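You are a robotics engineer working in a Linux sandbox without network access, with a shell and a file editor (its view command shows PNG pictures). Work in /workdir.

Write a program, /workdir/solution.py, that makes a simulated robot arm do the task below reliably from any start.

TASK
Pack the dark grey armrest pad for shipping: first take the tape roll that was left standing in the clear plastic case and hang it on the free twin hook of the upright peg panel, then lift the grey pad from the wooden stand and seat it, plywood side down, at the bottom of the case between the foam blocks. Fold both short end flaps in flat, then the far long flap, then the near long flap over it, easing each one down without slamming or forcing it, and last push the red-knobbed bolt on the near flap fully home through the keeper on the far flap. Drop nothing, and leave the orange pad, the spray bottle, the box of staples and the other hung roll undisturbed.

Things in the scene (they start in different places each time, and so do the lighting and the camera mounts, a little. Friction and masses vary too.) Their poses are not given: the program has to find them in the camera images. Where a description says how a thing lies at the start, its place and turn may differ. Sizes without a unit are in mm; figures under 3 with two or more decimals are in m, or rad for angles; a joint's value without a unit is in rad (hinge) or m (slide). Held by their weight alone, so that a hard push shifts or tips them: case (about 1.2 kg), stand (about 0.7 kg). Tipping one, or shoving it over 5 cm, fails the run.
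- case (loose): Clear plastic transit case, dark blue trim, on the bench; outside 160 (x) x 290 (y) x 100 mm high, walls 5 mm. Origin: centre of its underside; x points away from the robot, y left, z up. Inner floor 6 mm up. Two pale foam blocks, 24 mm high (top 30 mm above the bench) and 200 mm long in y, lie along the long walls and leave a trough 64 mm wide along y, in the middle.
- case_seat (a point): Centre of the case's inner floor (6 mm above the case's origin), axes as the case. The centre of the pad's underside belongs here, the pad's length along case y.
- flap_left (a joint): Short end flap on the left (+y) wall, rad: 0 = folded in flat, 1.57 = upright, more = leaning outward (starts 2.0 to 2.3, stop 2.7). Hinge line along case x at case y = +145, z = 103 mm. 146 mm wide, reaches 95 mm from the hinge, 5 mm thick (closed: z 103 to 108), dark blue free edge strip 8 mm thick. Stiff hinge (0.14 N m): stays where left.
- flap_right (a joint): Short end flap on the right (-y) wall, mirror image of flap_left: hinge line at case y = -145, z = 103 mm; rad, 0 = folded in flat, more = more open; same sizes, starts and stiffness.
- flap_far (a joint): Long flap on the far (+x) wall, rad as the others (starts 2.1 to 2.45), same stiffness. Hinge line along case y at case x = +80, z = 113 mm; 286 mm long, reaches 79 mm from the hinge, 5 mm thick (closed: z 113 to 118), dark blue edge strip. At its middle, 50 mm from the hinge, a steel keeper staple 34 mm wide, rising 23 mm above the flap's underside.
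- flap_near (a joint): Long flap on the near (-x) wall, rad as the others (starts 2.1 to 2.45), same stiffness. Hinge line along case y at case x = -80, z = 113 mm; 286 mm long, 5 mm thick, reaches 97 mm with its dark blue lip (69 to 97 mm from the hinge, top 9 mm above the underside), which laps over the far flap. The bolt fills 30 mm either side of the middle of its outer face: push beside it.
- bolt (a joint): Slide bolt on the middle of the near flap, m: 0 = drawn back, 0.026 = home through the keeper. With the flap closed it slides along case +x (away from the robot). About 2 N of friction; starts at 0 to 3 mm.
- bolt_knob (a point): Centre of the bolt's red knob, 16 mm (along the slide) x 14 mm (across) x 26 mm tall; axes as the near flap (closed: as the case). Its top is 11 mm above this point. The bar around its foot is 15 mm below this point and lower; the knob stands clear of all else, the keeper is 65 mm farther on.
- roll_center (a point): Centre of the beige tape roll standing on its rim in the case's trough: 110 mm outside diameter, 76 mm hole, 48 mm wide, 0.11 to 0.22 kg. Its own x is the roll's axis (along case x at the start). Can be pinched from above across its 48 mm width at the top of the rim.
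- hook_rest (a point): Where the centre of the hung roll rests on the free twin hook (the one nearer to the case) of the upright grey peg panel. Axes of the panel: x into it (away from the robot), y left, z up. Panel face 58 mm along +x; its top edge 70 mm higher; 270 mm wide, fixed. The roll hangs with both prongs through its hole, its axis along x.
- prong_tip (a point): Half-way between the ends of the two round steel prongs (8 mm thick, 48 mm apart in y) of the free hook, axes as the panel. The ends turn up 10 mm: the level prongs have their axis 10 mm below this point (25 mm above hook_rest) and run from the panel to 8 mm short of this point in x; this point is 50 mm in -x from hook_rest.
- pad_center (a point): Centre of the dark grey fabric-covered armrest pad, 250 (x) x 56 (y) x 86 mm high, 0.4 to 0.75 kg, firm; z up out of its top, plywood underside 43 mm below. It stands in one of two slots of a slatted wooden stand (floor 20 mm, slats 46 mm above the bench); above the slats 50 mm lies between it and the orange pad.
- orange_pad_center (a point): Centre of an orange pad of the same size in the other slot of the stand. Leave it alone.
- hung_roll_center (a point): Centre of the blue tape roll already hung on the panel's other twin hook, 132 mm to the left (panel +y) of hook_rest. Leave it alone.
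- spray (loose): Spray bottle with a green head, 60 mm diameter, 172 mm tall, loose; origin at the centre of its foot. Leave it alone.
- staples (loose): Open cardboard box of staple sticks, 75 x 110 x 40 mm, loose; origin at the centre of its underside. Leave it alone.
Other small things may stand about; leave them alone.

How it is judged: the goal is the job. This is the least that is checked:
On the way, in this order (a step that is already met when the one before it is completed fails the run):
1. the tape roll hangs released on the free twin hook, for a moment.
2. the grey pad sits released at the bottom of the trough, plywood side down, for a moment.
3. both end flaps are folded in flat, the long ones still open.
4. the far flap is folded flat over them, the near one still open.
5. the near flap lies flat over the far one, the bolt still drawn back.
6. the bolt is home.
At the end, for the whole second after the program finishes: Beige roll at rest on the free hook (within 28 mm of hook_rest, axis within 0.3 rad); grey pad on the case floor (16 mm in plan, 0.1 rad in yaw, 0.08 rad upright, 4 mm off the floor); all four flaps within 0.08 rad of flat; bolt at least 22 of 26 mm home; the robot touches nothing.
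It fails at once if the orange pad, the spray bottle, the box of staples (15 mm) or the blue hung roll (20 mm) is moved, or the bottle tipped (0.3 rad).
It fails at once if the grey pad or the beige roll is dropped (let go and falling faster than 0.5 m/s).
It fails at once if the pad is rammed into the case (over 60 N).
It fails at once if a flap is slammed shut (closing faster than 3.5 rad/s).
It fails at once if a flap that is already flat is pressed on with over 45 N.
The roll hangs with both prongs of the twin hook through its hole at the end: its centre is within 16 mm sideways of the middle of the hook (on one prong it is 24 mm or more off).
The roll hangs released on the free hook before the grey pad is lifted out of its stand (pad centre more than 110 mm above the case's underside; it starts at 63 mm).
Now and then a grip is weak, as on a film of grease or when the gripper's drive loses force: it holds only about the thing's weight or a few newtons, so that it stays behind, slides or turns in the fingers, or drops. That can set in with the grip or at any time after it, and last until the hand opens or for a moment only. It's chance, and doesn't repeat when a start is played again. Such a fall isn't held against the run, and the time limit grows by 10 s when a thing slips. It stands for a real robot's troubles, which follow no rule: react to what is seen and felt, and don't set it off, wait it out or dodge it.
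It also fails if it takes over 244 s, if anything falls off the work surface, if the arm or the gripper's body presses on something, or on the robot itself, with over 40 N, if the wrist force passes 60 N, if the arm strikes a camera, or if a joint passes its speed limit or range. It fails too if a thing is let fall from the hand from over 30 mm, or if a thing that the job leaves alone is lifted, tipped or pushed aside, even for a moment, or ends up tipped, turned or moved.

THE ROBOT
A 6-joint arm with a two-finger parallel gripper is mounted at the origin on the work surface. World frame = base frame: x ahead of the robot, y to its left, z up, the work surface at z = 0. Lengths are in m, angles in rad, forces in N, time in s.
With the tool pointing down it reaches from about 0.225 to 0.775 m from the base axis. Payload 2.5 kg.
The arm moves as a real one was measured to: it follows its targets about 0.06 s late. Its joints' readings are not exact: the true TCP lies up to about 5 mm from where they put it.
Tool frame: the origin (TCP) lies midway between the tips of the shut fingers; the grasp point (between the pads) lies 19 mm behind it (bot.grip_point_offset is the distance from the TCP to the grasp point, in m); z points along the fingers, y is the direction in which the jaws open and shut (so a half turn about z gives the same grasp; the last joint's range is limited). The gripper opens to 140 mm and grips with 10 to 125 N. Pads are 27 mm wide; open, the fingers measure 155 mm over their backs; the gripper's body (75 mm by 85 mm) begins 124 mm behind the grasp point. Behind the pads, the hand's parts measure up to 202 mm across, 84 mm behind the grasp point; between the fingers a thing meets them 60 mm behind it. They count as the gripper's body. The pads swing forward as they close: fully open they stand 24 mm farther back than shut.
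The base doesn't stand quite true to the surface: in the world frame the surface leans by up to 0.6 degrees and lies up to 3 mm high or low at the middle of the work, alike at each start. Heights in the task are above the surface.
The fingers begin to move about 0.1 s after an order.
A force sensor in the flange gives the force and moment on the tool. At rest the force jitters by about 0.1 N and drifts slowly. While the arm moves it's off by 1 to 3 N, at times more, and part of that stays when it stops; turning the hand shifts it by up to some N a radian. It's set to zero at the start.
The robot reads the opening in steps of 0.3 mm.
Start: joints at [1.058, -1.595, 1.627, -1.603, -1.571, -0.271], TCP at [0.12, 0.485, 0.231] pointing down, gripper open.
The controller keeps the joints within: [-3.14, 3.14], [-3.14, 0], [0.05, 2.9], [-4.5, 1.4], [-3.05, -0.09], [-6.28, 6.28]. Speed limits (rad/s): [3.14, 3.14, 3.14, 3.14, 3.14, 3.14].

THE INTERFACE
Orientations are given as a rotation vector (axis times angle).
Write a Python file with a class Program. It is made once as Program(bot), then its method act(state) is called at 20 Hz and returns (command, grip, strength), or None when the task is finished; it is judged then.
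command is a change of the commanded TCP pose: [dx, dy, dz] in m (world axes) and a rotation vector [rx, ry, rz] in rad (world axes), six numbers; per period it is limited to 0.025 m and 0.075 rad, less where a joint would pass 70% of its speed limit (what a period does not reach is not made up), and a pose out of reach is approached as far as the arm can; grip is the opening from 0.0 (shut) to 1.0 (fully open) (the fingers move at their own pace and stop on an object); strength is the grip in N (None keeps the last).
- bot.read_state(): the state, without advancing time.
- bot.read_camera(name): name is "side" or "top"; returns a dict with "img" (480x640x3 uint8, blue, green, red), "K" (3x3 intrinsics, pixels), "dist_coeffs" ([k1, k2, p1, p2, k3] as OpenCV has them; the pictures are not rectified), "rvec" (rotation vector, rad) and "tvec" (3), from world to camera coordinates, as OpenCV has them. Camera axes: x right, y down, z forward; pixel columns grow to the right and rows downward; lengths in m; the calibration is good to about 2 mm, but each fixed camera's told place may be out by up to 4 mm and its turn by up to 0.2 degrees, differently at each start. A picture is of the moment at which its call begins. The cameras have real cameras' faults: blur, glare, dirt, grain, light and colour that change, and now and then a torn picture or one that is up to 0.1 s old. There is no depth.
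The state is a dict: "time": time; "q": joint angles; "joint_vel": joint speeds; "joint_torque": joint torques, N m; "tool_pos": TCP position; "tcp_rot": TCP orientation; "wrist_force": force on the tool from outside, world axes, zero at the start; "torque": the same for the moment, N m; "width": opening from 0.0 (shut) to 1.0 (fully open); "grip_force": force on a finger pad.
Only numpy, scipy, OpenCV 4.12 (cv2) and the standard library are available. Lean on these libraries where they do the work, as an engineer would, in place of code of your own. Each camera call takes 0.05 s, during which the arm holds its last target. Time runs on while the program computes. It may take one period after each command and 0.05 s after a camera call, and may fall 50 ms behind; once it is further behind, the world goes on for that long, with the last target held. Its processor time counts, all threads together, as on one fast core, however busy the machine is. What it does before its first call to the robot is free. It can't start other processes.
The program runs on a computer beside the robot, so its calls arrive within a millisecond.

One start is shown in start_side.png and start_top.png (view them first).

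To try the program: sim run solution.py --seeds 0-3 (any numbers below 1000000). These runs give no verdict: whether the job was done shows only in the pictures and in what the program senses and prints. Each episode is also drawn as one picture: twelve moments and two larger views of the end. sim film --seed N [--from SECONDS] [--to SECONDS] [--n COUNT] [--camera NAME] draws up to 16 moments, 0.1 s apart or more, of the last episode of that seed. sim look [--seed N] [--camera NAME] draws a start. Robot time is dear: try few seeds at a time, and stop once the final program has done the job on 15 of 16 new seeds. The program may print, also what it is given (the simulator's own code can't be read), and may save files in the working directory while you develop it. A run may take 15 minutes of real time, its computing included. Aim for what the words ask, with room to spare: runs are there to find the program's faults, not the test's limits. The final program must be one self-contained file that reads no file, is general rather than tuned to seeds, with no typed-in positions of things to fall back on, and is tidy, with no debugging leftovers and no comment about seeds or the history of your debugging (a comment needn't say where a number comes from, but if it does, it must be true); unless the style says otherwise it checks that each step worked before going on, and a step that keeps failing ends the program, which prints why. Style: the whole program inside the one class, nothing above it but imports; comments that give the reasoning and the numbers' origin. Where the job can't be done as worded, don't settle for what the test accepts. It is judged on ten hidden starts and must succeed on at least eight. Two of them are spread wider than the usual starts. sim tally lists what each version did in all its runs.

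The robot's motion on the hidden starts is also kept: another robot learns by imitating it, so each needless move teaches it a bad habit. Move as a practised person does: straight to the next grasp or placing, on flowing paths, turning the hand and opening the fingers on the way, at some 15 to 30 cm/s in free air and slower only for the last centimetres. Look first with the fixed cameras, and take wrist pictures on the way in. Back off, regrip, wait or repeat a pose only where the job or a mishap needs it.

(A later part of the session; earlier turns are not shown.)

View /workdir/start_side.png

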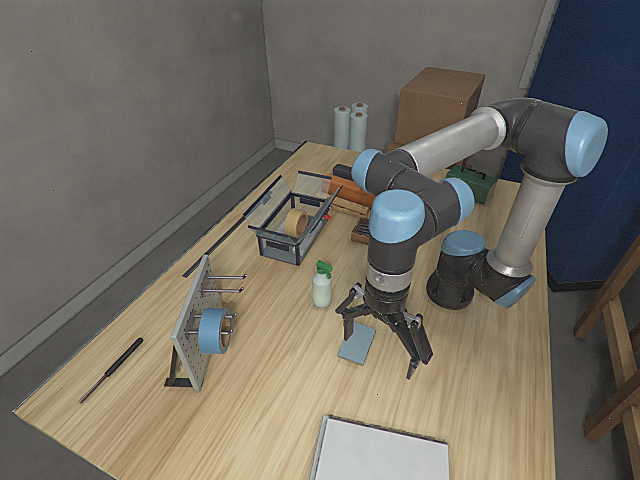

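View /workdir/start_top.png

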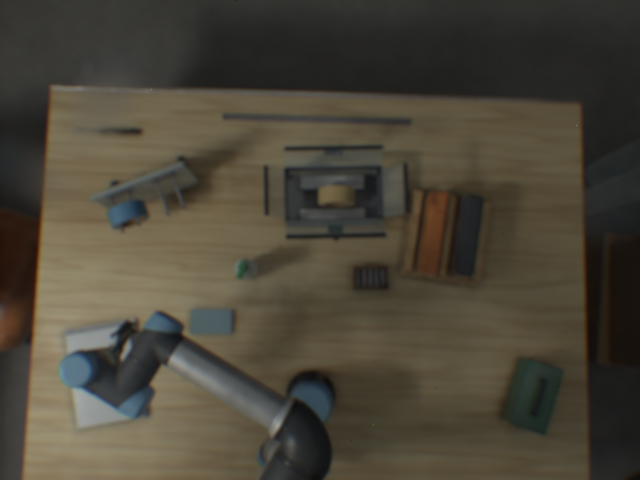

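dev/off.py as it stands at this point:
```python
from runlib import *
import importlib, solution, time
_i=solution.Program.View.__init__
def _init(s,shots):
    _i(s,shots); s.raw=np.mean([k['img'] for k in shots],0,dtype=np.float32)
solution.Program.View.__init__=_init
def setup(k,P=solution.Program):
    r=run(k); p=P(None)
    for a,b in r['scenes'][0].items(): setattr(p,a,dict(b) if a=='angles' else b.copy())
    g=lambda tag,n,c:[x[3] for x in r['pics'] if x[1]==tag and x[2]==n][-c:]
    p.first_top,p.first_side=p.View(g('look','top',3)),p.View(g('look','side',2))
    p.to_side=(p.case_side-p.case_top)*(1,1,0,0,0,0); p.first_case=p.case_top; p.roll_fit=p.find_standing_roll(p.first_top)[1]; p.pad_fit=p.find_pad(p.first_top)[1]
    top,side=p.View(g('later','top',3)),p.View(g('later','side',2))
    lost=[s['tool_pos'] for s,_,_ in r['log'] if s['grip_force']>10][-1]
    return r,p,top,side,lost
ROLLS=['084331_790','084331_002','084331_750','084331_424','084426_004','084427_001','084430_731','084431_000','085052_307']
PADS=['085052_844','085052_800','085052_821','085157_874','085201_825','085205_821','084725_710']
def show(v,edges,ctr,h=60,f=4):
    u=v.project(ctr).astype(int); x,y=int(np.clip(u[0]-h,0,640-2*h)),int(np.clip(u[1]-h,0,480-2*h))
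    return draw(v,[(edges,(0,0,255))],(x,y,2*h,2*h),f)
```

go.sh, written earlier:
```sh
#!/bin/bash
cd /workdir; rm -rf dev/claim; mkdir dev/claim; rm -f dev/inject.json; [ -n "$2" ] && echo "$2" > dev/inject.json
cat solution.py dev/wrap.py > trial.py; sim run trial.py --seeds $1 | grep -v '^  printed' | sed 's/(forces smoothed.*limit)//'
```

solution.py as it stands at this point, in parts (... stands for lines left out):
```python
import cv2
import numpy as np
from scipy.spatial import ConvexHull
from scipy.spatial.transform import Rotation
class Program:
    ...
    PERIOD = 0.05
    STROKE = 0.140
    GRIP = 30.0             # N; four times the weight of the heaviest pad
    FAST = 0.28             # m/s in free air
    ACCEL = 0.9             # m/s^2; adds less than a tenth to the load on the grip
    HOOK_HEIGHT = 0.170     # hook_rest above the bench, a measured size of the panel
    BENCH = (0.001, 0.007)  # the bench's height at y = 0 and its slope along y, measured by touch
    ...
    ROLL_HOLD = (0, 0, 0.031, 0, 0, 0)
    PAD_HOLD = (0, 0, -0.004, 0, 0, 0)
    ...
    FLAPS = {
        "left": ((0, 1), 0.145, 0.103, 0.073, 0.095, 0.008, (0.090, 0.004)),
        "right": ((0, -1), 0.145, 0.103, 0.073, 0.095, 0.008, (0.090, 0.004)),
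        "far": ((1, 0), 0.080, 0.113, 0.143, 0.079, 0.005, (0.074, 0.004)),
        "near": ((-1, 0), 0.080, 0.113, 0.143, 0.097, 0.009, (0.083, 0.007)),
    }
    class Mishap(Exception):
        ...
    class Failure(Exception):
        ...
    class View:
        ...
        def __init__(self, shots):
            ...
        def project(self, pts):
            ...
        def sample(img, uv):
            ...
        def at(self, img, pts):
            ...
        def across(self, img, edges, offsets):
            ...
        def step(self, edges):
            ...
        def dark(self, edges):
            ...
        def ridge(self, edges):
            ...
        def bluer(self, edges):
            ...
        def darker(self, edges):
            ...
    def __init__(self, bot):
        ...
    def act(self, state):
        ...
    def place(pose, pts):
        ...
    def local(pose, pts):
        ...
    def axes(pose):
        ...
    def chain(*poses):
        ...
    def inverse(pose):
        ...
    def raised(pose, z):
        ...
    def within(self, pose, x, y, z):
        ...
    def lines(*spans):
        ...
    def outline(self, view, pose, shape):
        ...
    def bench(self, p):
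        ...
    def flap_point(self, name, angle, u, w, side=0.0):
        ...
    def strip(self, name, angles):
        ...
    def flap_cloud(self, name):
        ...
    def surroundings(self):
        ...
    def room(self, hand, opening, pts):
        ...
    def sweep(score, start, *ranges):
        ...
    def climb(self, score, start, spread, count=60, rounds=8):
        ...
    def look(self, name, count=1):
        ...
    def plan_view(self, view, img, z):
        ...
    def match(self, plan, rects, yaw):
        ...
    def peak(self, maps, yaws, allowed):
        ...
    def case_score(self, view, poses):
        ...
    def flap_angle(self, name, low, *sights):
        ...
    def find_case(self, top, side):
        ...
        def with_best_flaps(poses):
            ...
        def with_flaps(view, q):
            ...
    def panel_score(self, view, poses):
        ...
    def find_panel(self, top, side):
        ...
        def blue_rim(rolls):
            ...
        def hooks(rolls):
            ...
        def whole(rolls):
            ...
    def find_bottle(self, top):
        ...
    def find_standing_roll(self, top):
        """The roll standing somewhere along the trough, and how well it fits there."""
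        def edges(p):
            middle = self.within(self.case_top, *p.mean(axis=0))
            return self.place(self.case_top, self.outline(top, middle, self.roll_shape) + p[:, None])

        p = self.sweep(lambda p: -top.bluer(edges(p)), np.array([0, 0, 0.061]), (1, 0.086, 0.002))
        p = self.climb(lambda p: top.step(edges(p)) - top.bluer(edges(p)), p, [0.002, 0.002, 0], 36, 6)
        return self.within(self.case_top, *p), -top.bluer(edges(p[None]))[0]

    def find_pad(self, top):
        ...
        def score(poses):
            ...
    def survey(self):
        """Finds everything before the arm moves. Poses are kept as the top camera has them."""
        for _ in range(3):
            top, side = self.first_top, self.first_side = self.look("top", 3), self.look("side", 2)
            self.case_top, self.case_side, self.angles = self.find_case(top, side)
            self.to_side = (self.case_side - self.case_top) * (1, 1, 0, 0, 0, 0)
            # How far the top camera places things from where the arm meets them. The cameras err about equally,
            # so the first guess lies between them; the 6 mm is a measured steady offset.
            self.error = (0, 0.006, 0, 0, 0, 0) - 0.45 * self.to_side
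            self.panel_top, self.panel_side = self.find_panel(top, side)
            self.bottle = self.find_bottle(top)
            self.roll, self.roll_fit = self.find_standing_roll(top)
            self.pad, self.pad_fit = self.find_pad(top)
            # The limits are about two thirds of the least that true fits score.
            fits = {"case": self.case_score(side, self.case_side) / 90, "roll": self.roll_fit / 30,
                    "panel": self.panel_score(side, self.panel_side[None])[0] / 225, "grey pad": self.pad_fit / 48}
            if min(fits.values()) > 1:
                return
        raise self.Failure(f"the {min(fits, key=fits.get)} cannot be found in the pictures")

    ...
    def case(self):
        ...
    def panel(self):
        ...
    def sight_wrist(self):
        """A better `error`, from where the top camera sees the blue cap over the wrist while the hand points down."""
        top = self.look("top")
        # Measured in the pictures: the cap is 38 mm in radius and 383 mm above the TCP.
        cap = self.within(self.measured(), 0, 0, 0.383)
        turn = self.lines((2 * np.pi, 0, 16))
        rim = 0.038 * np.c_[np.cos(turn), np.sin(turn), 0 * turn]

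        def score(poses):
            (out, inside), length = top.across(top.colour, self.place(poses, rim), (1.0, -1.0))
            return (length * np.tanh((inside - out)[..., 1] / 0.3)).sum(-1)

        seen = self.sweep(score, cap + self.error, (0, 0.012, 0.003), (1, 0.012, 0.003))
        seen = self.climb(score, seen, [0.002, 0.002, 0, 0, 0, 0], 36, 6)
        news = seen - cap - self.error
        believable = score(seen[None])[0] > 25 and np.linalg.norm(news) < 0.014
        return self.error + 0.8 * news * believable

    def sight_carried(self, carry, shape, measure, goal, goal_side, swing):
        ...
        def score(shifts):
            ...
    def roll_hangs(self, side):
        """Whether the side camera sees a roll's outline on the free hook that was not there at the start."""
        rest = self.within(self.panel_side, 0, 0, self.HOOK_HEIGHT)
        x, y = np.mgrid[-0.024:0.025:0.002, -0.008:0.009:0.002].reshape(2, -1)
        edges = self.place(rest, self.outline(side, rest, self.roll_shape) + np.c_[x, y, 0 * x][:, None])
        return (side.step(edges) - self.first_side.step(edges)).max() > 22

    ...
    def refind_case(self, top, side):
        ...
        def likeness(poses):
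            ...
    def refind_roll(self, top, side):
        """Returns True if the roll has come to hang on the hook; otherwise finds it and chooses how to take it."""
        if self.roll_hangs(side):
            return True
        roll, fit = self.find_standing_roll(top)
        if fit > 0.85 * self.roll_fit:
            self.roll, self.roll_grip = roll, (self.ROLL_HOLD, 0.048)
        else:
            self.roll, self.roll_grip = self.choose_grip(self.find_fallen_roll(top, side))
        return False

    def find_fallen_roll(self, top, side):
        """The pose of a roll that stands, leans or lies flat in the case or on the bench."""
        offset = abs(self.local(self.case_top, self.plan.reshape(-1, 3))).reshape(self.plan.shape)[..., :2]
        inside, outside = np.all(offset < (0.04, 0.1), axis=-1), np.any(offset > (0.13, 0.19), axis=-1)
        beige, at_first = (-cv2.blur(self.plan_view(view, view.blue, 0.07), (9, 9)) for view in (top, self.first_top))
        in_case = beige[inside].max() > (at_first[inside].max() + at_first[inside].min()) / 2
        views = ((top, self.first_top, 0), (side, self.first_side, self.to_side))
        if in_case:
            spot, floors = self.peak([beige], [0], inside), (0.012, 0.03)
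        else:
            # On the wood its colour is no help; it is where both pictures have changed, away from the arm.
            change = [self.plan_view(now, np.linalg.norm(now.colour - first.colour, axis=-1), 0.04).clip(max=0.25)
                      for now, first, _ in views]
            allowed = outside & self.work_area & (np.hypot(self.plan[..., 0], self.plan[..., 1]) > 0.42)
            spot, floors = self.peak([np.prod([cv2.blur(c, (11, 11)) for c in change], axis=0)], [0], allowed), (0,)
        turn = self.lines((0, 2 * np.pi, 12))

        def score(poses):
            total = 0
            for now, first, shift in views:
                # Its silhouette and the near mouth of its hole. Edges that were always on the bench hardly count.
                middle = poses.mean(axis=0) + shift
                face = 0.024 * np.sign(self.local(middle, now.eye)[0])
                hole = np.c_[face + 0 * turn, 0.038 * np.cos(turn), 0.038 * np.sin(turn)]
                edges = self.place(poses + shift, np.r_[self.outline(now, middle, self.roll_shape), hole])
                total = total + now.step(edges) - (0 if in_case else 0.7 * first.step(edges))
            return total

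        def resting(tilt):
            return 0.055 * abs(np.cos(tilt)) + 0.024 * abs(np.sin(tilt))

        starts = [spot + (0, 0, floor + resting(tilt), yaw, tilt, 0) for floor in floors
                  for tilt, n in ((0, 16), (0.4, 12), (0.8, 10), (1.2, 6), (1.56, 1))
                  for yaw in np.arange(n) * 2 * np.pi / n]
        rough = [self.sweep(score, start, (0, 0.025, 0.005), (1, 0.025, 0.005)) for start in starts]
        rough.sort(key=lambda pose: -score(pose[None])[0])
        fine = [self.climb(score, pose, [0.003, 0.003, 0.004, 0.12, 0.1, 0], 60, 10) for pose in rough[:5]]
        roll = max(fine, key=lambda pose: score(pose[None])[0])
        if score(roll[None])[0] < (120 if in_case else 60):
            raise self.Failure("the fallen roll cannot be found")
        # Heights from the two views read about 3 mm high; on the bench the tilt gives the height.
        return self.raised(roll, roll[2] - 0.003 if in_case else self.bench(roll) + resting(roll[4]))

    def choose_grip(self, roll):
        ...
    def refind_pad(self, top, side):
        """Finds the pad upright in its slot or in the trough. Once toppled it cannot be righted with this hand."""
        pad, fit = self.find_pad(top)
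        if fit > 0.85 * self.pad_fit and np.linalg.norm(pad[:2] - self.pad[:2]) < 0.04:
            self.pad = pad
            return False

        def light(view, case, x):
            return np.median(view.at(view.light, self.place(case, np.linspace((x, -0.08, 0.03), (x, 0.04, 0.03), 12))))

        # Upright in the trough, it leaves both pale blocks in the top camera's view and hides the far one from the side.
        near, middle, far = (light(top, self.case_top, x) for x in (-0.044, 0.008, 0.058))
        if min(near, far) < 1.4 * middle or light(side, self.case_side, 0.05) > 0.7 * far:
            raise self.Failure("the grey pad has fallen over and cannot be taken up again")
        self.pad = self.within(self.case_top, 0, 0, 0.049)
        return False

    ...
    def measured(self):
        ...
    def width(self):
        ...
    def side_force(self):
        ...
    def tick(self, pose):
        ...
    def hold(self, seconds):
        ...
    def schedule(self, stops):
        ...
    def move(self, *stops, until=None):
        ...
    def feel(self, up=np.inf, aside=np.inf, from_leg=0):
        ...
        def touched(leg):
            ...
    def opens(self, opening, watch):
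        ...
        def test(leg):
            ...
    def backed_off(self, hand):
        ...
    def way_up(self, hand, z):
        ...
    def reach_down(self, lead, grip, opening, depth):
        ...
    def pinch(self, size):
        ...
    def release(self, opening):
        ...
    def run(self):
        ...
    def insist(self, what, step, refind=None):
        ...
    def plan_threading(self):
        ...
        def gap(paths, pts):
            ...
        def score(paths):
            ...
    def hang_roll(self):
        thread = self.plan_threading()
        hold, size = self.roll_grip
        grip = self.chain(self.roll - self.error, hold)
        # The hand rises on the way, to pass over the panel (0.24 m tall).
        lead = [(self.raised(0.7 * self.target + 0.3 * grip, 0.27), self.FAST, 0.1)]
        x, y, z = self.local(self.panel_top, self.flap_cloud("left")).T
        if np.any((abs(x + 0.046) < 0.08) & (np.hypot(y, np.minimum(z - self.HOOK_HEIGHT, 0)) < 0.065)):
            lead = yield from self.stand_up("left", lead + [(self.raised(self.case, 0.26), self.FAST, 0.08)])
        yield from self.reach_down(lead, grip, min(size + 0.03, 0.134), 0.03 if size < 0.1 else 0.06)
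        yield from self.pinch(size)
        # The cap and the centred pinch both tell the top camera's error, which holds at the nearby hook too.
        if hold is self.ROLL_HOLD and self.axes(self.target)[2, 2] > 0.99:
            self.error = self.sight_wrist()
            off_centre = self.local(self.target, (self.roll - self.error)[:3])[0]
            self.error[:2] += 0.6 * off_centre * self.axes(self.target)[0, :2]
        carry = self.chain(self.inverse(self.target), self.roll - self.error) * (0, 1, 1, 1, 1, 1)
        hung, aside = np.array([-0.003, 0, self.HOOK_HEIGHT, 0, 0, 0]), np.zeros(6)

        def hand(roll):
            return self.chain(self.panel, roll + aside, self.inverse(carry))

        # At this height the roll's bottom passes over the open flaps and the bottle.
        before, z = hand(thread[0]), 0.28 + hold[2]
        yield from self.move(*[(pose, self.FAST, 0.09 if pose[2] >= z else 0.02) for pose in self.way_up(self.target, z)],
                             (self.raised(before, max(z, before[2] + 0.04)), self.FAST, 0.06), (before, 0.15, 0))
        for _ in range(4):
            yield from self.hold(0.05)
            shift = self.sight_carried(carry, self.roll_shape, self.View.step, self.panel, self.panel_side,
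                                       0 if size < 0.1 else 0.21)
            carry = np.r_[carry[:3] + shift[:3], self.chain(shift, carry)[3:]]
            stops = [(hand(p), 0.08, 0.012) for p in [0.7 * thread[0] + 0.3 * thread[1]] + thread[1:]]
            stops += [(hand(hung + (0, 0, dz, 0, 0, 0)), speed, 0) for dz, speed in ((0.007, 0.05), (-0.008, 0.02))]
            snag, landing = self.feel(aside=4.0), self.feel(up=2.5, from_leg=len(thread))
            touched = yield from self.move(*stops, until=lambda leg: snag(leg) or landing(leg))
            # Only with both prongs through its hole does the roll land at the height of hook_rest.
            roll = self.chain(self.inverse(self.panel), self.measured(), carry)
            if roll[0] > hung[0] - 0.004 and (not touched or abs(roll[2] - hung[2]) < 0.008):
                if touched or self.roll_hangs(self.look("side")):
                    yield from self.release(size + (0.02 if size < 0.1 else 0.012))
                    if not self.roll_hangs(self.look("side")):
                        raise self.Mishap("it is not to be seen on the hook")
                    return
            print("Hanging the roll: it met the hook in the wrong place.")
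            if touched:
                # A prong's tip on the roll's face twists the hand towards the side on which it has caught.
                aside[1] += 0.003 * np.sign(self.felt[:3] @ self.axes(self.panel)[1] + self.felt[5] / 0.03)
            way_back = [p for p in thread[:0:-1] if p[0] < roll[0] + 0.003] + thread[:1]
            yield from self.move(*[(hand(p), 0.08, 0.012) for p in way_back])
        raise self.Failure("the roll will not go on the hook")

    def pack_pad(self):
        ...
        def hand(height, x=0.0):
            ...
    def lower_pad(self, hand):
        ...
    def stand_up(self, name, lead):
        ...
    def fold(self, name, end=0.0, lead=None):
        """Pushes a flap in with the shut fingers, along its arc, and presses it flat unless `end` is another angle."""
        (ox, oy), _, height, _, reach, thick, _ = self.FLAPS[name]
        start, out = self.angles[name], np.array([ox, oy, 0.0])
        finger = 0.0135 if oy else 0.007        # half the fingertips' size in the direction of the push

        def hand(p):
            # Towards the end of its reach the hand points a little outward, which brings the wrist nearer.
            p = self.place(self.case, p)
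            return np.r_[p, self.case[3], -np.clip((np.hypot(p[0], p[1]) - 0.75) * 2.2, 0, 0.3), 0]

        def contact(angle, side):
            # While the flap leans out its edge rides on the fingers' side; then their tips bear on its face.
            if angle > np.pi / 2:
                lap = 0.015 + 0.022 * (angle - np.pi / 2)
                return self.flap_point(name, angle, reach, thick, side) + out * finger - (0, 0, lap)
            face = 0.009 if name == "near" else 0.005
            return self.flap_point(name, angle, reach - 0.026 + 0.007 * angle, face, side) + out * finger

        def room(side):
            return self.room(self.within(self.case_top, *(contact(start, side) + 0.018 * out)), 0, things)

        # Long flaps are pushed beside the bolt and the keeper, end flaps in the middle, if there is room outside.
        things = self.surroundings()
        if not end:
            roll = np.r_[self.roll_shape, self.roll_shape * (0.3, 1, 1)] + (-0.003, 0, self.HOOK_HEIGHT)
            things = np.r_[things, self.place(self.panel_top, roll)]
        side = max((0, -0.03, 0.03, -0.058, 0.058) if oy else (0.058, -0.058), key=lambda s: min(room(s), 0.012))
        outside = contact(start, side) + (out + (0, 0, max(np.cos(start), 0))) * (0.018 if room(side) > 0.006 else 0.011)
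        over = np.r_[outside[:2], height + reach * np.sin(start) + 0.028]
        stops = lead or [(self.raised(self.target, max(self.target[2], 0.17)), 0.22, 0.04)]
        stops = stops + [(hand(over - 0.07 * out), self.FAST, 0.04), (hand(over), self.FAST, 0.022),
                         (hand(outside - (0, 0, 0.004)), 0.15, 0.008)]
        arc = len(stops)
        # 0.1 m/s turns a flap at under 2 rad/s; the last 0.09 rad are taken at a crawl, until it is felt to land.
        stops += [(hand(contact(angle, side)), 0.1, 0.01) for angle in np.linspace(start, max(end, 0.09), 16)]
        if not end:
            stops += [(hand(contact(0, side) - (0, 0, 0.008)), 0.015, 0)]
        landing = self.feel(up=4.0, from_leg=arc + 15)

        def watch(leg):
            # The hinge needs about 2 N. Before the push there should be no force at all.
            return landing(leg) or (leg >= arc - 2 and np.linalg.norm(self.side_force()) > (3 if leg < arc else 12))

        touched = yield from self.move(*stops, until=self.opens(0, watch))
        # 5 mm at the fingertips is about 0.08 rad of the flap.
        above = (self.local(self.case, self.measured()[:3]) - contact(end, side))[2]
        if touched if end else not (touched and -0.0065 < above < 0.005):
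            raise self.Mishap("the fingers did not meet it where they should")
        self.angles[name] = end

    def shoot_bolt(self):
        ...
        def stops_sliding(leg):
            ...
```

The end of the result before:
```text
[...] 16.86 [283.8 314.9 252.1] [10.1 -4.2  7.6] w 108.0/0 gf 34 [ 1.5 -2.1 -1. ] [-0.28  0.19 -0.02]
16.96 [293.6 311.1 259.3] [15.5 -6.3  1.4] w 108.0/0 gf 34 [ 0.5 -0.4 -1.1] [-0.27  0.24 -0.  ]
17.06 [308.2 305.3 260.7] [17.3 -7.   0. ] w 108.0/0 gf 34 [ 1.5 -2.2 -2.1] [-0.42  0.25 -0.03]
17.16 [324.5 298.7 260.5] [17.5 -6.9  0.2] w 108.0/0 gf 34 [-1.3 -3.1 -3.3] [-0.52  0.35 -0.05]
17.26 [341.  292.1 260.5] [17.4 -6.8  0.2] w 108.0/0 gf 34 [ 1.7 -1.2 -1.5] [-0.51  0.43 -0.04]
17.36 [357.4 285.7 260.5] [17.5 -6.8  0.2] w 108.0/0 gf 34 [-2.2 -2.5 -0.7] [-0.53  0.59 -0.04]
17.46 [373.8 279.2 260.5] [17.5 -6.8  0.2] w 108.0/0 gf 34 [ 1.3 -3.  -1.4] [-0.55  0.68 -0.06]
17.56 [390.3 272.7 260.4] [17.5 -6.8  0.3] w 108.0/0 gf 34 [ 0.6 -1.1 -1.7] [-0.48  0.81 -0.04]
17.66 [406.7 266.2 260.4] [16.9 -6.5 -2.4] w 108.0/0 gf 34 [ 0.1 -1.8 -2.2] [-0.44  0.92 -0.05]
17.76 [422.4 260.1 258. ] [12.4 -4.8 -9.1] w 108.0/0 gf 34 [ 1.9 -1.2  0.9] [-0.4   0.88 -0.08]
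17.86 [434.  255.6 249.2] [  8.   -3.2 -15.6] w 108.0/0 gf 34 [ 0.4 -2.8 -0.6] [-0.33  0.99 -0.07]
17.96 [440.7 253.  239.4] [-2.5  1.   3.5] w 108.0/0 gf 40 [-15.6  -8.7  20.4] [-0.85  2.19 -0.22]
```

```bash
cd /workdir/dev && cat > t30.py <<'E'
from off import *
p=solution.Program(None)
for f in sorted(glob.glob('/workdir/data/run_*')):
    r=pickle.load(open(f,'rb'))
    if 'scenes' not in r: continue
    s=r['scenes'][0]; N=[a for t,a in r['notes']]
    caps=[a for a in N if a[0]=='cap']; seen=[a for a in N if a[0]=='carry']; bolt=[a[0] for a in N if str(a[0]).startswith('bolt')]
    pin=[a[0] for a in N if str(a[0]).startswith('pinch')]
    if not caps: continue
    rx=p.local(s['case_top'],s['roll'][:3])[0]*1000
    g=[x for x,_,_ in r['log'] if x['grip_force']>25]; g=g[2]['tool_pos']
    touch=p.local(s['case_top'],g)[0]*1000
    e=r['scenes'][-1]['error'][0]*1000
    print(f[-14:-4],'rollx %5.1f'%rx,'prior %5.1f cap %5.1f touch(roll) %5.1f touch(centre) %5.1f final %5.1f'%(caps[0][1][0],caps[0][1][0]+(caps[0][3][0]-caps[0][1][0])/.8,rx-touch,-touch,e),'seen',[a[3][:2].round(1).tolist() for a in seen],[b[9:24] for b in bolt])
E
python3 t30.py
```

```text
084331_002 rollx  -0.6 prior  -1.9 cap  -2.7 touch(roll)  -3.2 touch(centre)  -2.6 final  -3.1 seen [] []
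084331_424 rollx   6.6 prior   3.4 cap   1.9 touch(roll)   2.0 touch(centre)  -4.6 final   2.0 seen [] []
084331_750 rollx   3.1 prior  -4.0 cap  -4.8 touch(roll)  -5.2 touch(centre)  -8.3 final  -5.3 seen [] []
084331_790 rollx   0.2 prior  -3.9 cap  -4.8 touch(roll)  -6.0 touch(centre)  -6.2 final  -5.2 seen [] []
084426_004 rollx   3.3 prior  -1.0 cap  -4.1 touch(roll)  -2.9 touch(centre)  -6.2 final  -2.8 seen [[3.4, -0.4]] []
084427_001 rollx   0.3 prior   1.6 cap  -3.2 touch(roll)  -1.5 touch(centre)  -1.9 final  -1.9 seen [[2.7, 3.1]] []
084430_731 rollx   2.5 prior  -3.8 cap  -2.8 touch(roll)  -6.8 touch(centre)  -9.3 final  -5.4 seen [] []
084431_000 rollx   2.3 prior   4.3 cap   5.5 touch(roll)   4.3 touch(centre)   2.1 final   4.7 seen [[-1.2, 0.4]] []
084725_140 rollx   2.1 prior  -0.4 cap   6.0 touch(roll)   6.3 touch(centre)   4.2 final   5.9 seen [[-2.7, -1.3], [2.0, -1.8]] [' -47.6 to -23.3']
084725_710 rollx   0.9 prior   0.7 cap  -4.0 touch(roll)  -0.8 touch(centre)  -1.7 final  -1.8 seen [[-0.7, -1.7]] []
084725_757 rollx   4.1 prior   0.5 cap   1.2 touch(roll)  -1.1 touch(centre)  -5.2 final  -0.1 seen [[-0.5, -1.6], [0.1, -3.1]] [' -51.1 to -25.1']
084725_821 rollx   1.5 prior   5.1 cap   3.6 touch(roll)   3.2 touch(centre)   1.7 final   3.9 seen [[1.3, 0.3], [2.5, -2.0]] [' -50.9 to -25.0']
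085052_307 rollx   0.6 prior   2.6 cap  -1.1 touch(roll)  -1.0 touch(centre)  -1.6 final  -0.6 seen [] []
085052_800 rollx   5.7 prior  -2.6 cap  -3.3 touch(roll)  -4.2 touch(centre) -10.0 final  -3.7 seen [[-1.1, -1.0]] []
085052_821 rollx  -0.0 prior   3.1 cap   1.1 touch(roll)   1.9 touch(centre)   1.9 final   1.3 seen [[-1.2, -2.1]] []
085052_844 rollx   0.0 prior   1.4 cap  -3.9 touch(roll)  -1.7 touch(centre)  -1.7 final  -2.3 seen [[-0.7, -0.1]] []
085157_874 rollx   0.6 prior  -1.3 cap  -0.8 touch(roll)  -2.4 touch(centre)  -3.0 final  -2.1 seen [[-2.5, -0.5]] []
085201_825 rollx   0.6 prior  -1.1 cap  -0.2 touch(roll)  -0.6 touch(centre)  -1.2 final  -0.8 seen [[-2.3, -0.4]] []
085202_090 rollx   4.8 prior   1.5 cap   2.9 touch(roll)   3.1 touch(centre)  -1.7 final   2.9 seen [[-3.8, -2.6], [-0.7, -1.9]] []
085205_821 rollx   3.4 prior  -0.3 cap   1.0 touch(roll)   1.6 touch(centre)  -1.8 final   1.1 seen [[-4.8, -4.0]] []
091034_007 rollx   2.5 prior  -1.1 cap  -2.4 touch(roll)  -2.1 touch(centre)  -4.6 final  -2.5 seen [[-0.1, 1.8], [-2.5, -6.0]] [' -47.3 to -22.0']
091034_127 rollx   4.0 prior  -6.2 cap -10.6 touch(roll)  -9.4 touch(centre) -13.4 final  -9.7 seen [[-3.3, -1.3], [-1.8, -7.3]] [' -47.2 to -22.0']
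091034_426 rollx   2.0 prior  -3.2 cap  -3.8 touch(roll)  -2.4 touch(centre)  -4.3 final  -3.4 seen [[-1.8, -2.7]] []
091034_450 rollx  -0.8 prior  -0.7 cap   3.0 touch(roll)   2.7 touch(centre)   3.5 final   2.5 seen [[-4.5, 0.6], [-0.5, -3.1]] [' -46.7 to -23.0']
```

```bash
cd /workdir && python3 - <<'E'
s=open('solution.py').read()
def rep(a,b):
    global s
    assert s.count(a)==1,(s.count(a),a); s=s.replace(a,b)
rep('''            # so the first guess lies between them; the 6 mm is a measured steady offset.
            self.error = (0, 0.006, 0, 0, 0, 0) - 0.45 * self.to_side''','''            # so the first guess lies between them, plus the arm's own steady offset (measured).
            self.error = (-0.003, 0.006, 0, 0, 0, 0) - 0.45 * self.to_side''')
rep('''        # Measured in the pictures: the cap is 38 mm in radius and 383 mm above the TCP.
        cap = self.within(self.measured(), 0, 0, 0.383)''','''        # Measured: the cap is 38 mm in radius, 383 mm above the TCP, and appears 2 mm further ahead than it.
        cap = self.within(self.measured(), 0, 0, 0.383) + (0.002, 0, 0, 0, 0, 0)''')
rep('''        return self.within(self.case_top, *p), -top.bluer(edges(p[None]))[0]''','''        # This fit lies a steady 2 mm beyond the roll (measured against the trough).
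        return self.within(self.case_top, *(p - (0.002, 0, 0))), -top.bluer(edges(p[None]))[0]''')
rep('''        return (side.step(edges) - self.first_side.step(edges)).max() > 22''','''        # A hung roll adds 25 or more, even between the fingers; an empty hook next to nothing.
        return (side.step(edges) - self.first_side.step(edges)).max() > 13''')
rep('''            self.roll, self.roll_grip = roll, (self.ROLL_HOLD, 0.048)
        else:
            self.roll, self.roll_grip = self.choose_grip(self.find_fallen_roll(top, side))
        return False
''','''            self.roll, self.roll_grip = roll, (self.ROLL_HOLD, 0.048)
            return False
        for _ in range(6):
            roll, believable = self.find_fallen_roll(top, side)
            # It may still be rolling. The search takes a second or two: is it still there in a new picture?
            edges = self.place(roll + self.to_side, self.outline(side, roll + self.to_side, self.roll_shape))
            earlier, top, side = side, self.look("top", 3), self.look("side", 2)
            if believable and side.step(edges) > 0.93 * earlier.step(edges):
                self.roll, self.roll_grip = self.choose_grip(roll)
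                return False
        raise self.Failure("the fallen roll is nowhere to be seen at rest")
''')
rep('''"""The pose of a roll that stands, leans or lies flat in the case or on the bench."""''','''"""The pose of a roll that stands, leans or lies flat in the case or on the bench, and whether it fits well."""''')
rep('''        if score(roll[None])[0] < (120 if in_case else 60):
            raise self.Failure("the fallen roll cannot be found")
        # Heights from the two views read about 3 mm high; on the bench the tilt gives the height.
        return self.raised(roll, roll[2] - 0.003 if in_case else self.bench(roll) + resting(roll[4]))''','''        # Heights from the two views read about 3 mm high; on the bench the tilt gives the height.
        z = roll[2] - 0.003 if in_case else self.bench(roll) + resting(roll[4])
        return self.raised(roll, z), score(roll[None])[0] > (120 if in_case else 60)''')
rep('''            # While the flap leans out its edge rides on the fingers' side; then their tips bear on its face.
''','''            # While the flap leans out its edge rides on the fingers' side; then their tips bear on its face,
            # well in from the edge, or on the near flap's raised lip.
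''')
rep('''            face = 0.009 if name == "near" else 0.005
            return self.flap_point(name, angle, reach - 0.026 + 0.007 * angle, face, side) + out * finger''','''            lap, face = (0.015, 0.009) if name == "near" else (0.026 - 0.007 * angle, 0.005)
            return self.flap_point(name, angle, reach - lap, face, side) + out * finger''')
rep('''        stops = stops + [(hand(over - 0.07 * out), self.FAST, 0.04), (hand(over), self.FAST, 0.022),
                         (hand(outside - (0, 0, 0.004)), 0.15, 0.008)]
        arc = len(stops)
        # 0.1 m/s turns a flap at under 2 rad/s; the last 0.09 rad are taken at a crawl, until it is felt to land.
        stops += [(hand(contact(angle, side)), 0.1, 0.01) for angle in np.linspace(start, max(end, 0.09), 16)]''','''        stops = stops + [(hand(over - 0.07 * out), self.FAST, 0.04), (hand(over), self.FAST, 0.022),
                         (hand(outside - (0, 0, 0.004)), 0.15, 0.008)]
        arc = len(stops)
        # The fingers meet the flap gently and turn it at up to 1.6 rad/s. The last 0.09 rad are taken at a crawl.
        angles, speeds = np.linspace(start, max(end, 0.09), 16), [0.06] * 2 + [1.6 * (reach - 0.026)] * 14
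        stops += [(hand(contact(angle, side)), speed, 0.005) for angle, speed in zip(angles, speeds)]''')
rep('''            # The hinge needs about 2 N. Before the push there should be no force at all.
            return landing(leg) or (leg >= arc - 2 and np.linalg.norm(self.side_force()) > (3 if leg < arc else 12))''','''            # The hinge needs about 2 N, several times that as it starts. Before the push there should be no force.
            return landing(leg) or (leg >= arc - 2 and np.linalg.norm(self.side_force()) > (3 if leg < arc else 18))''')
rep('''        outside = contact(start, side) + (out + (0, 0, max(np.cos(start), 0))) * (0.018 if room(side) > 0.006 else 0.011)
''','''        gap = 0.018 if room(side) > 0.006 else 0.011
        outside = contact(start, side) + gap * (out + (0, 0, max(np.cos(start), 0)))
''')
rep('''        yield from self.move(*[(pose, self.FAST, 0.09 if pose[2] >= z else 0.02) for pose in self.way_up(self.target, z)],
''','''        *back, above = self.way_up(self.target, z)
        yield from self.move(*[(pose, 0.2, 0.02) for pose in back], (above, self.FAST, 0.09),
''')
rep('''        # Upright in the trough, it leaves both pale blocks in the top camera's view and hides the far one from the side.''','''        # Upright in the trough, it leaves both pale blocks in view from above and hides the far one from the side.''')
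open('solution.py','w').write(s)
E
awk 'length>120{print FILENAME": "FNR": "length}' solution.py
dev/go.sh 44-47 '[{"size":0.048,"at":2.9},{"size":0.048,"bias":[0,0.014,0]},{"size":0.056,"at":3.9},{"size":0.056,"at":3.6,"dur":0.1,"gap":0.001}]'
```

```text
seed 44: ran (40.4 s, 0.75 s of it while the program computed)
  peaks : {'wrist_N': 13.68, 'joint_speed': 0.33}
    INJECT {'size': 0.056, 'at': 3.9}
    0.0 091423_484 case (0.605 0.101 0.05) panel (0.491 0.424 0.36) pad (0.435 -0.519 1.67) ang ['2.00', '2.15', '2.26', '2.43']
    4.6 pinch shift -3.4
    4.6 cap [-2.9  6.1] -> [-0.8  4.4]
    7.1 carry [  0.    1.8 -31. ] seen [-1.9 -1.2 -0.3  0. ]
    9.0 release roll [ -1.1  -0.5 202.3] [-3.  -1.2  9.6]
    9.2 hangs 37 at -2 2
    15.4 pinch shift 0.0
    15.4 cap [0.  4.4] -> [1.7 5.2]
    19.3 inject at [601.9 100.7 224.8]
    19.6 carry [-0.   1.8  4. ] seen [  1.8   5.  -38.5 -24.1]
    Seating the pad: it has moved in the fingers.
    Seating the pad: it slipped out of the fingers.
    22.1 case moved [ 5.5  0.6 -2.4] ['2.00', '2.14', '2.25', '2.47']
    Seating the pad: a finger came down on something.
    27.8 case moved [ 0.   0.  -0.1] ['2.00', '2.14', '2.25', '2.47']
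    Seating the pad: a finger came down on something.
    33.4 case moved [-0.   0.1 -0.1] ['2.00', '2.14', '2.25', '2.47']
    Seating the pad: a finger came down on something.
    Stopped: seating the pad keeps failing
seed 45: ran (22.72 s, 0.47 s of it while the program computed)
  peaks : {'wrist_N': 7.52, 'joint_speed': 0.38}
    INJECT {'size': 0.056, 'at': 3.6, 'dur': 0.1, 'gap': 0.001}
    0.0 091423_113 case (0.539 0.112 0.05) panel (0.541 0.467 0.33) pad (0.466 -0.372 1.72) ang ['2.24', '1.99', '2.20', '2.40']
    4.4 pinch shift -1.6
    4.4 cap [-0.4  0.3] -> [-0.5  0.2]
    7.1 carry [  0.    0.1 -31. ] seen [-2.4 -1.2 -0.7  0. ]
    8.9 release roll [ -0.5   1.6 203.8] [-1.7  3.1  5.6]
    9.1 hangs 25 at 0 -2
    14.9 pinch shift 0.0
    14.9 cap [0.5 0.3] -> [ 2. -0.]
    18.6 inject at [537.2 110.6 197.2]
    18.7 carry [0.  1.4 4. ] seen [  2.8  -1.6  -0.3 -55.8]
    Seating the pad: it slipped out of the fingers.
    20.8 case moved [-2.3  0.1 -7.8] ['2.21', '1.99', '2.21', '2.40']
    Stopped: the grey pad has fallen over and cannot be taken up again
seed 46: ran (56.38 s, 0.68 s of it while the program computed)
  peaks : {'wrist_N': 22.33, 'joint_speed': 0.36}
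    INJECT {'size': 0.048, 'bias': [0, 0.014, 0]}
    0.0 091423_885 case (0.583 -0.059 0.03) panel (0.433 0.372 0.25) pad (0.395 -0.450 1.24) ang ['2.05', '1.99', '2.27', '2.24']
    5.1 pinch shift -3.4
    5.1 cap [-3.6  2.5] -> [-1.6  3.2]
    8.3 carry [  0.   -0.7 -31. ] seen [-1.4 -1.7  0.7  0. ]
    Hanging the roll: it met the hook in the wrong place.
    9.3 carry [ -1.4  -2.4 -30.3] seen [ -3.6 -10.8   3.3   0. ]
    11.1 release roll [  2.   16.5 200.8] [-2.7  0.4  8.7]
    11.3 hangs 36 at -2 0
    17.0 pinch shift 0.0
    17.0 cap [-0.8 17.3] -> [0.5 6.6]
    20.4 carry [0.  4.7 4. ] seen [-0.7 -6.6  5.  -2.9]
    Seating the pad: it has moved in the fingers.
    22.1 release pad [-0.2  2.  44.5] [-0.6  0.2  4.2]
    26.4 flap right [  0.4 -89.1 107.8] shove 5.8
    28.5 flap left [ -0.1 226.7 156.9] shove 0.9
    Folding the left flap: the fingers did not meet it where they should.
    30.5 case moved [ 0.3 -0.1  1.9] ['2.05', '0.00', '2.26', '2.27']
    33.1 flap left [ -0.2 225.9 156.8] shove 1.0
    Folding the left flap: the fingers did not meet it where they should.
    35.1 case moved [ 0.  -0.1  1.2] ['2.03', '0.00', '2.26', '2.27']
    37.6 flap left [ -0.3 225.8 159.4] shove 1.0
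    Folding the left flap: the fingers did not meet it where they should.
    39.6 case moved [ 0.1 -0.   0.4] ['2.03', '0.00', '2.26', '2.27']
    44.1 flap left [  0.4  89.3 108.8] shove 8.3
    47.9 flap far [ 33.9  57.9 118.1] shove 4.8
    52.0 flap near [ -5.3  57.9 121.6] shove 6.4
    55.0 bolt from -50.8 to -25.1 force 3.0 max 11.6
    Packed.
seed 47: ran (12.97 s, 1.32 s of it while the program computed)
  peaks : {'wrist_N': 4.34, 'joint_speed': 0.23}
    INJECT {'size': 0.048, 'at': 2.9}
    0.0 091422_823 case (0.587 0.015 -0.10) panel (0.476 0.319 0.34) pad (0.504 -0.501 1.13) ang ['2.14', '2.15', '2.43', '2.40']
    4.9 pinch shift 0.0
    4.9 cap [1.1 4.2] -> [0.9 8.9]
    7.6 carry [  0.   -4.6 -31. ] seen [ 2.1 -0.3  0.2  0. ]
    7.8 inject at [394.3 291.2 236. ]
    Hanging the roll: it slipped out of the fingers.
    10.1 case moved [ 0.  -0.1 -0.1] ['2.11', '2.15', '2.42', '2.42']
    10.1 hangs 3 at -24 8
    10.1 fallen [ 471.4  294.2   27.3  -20.8 1566.9    0. ]
    Stopped: the roll has fallen where the hand has no room to take it
seed 44 drawn, picture: /workdir/pics/film_62_44.png
seed 45 drawn, picture: /workdir/pics/film_62_45.png
seed 46 drawn, picture: /workdir/pics/film_62_46.png
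seed 47 drawn, picture: /workdir/pics/film_62_47.png
4 run
```

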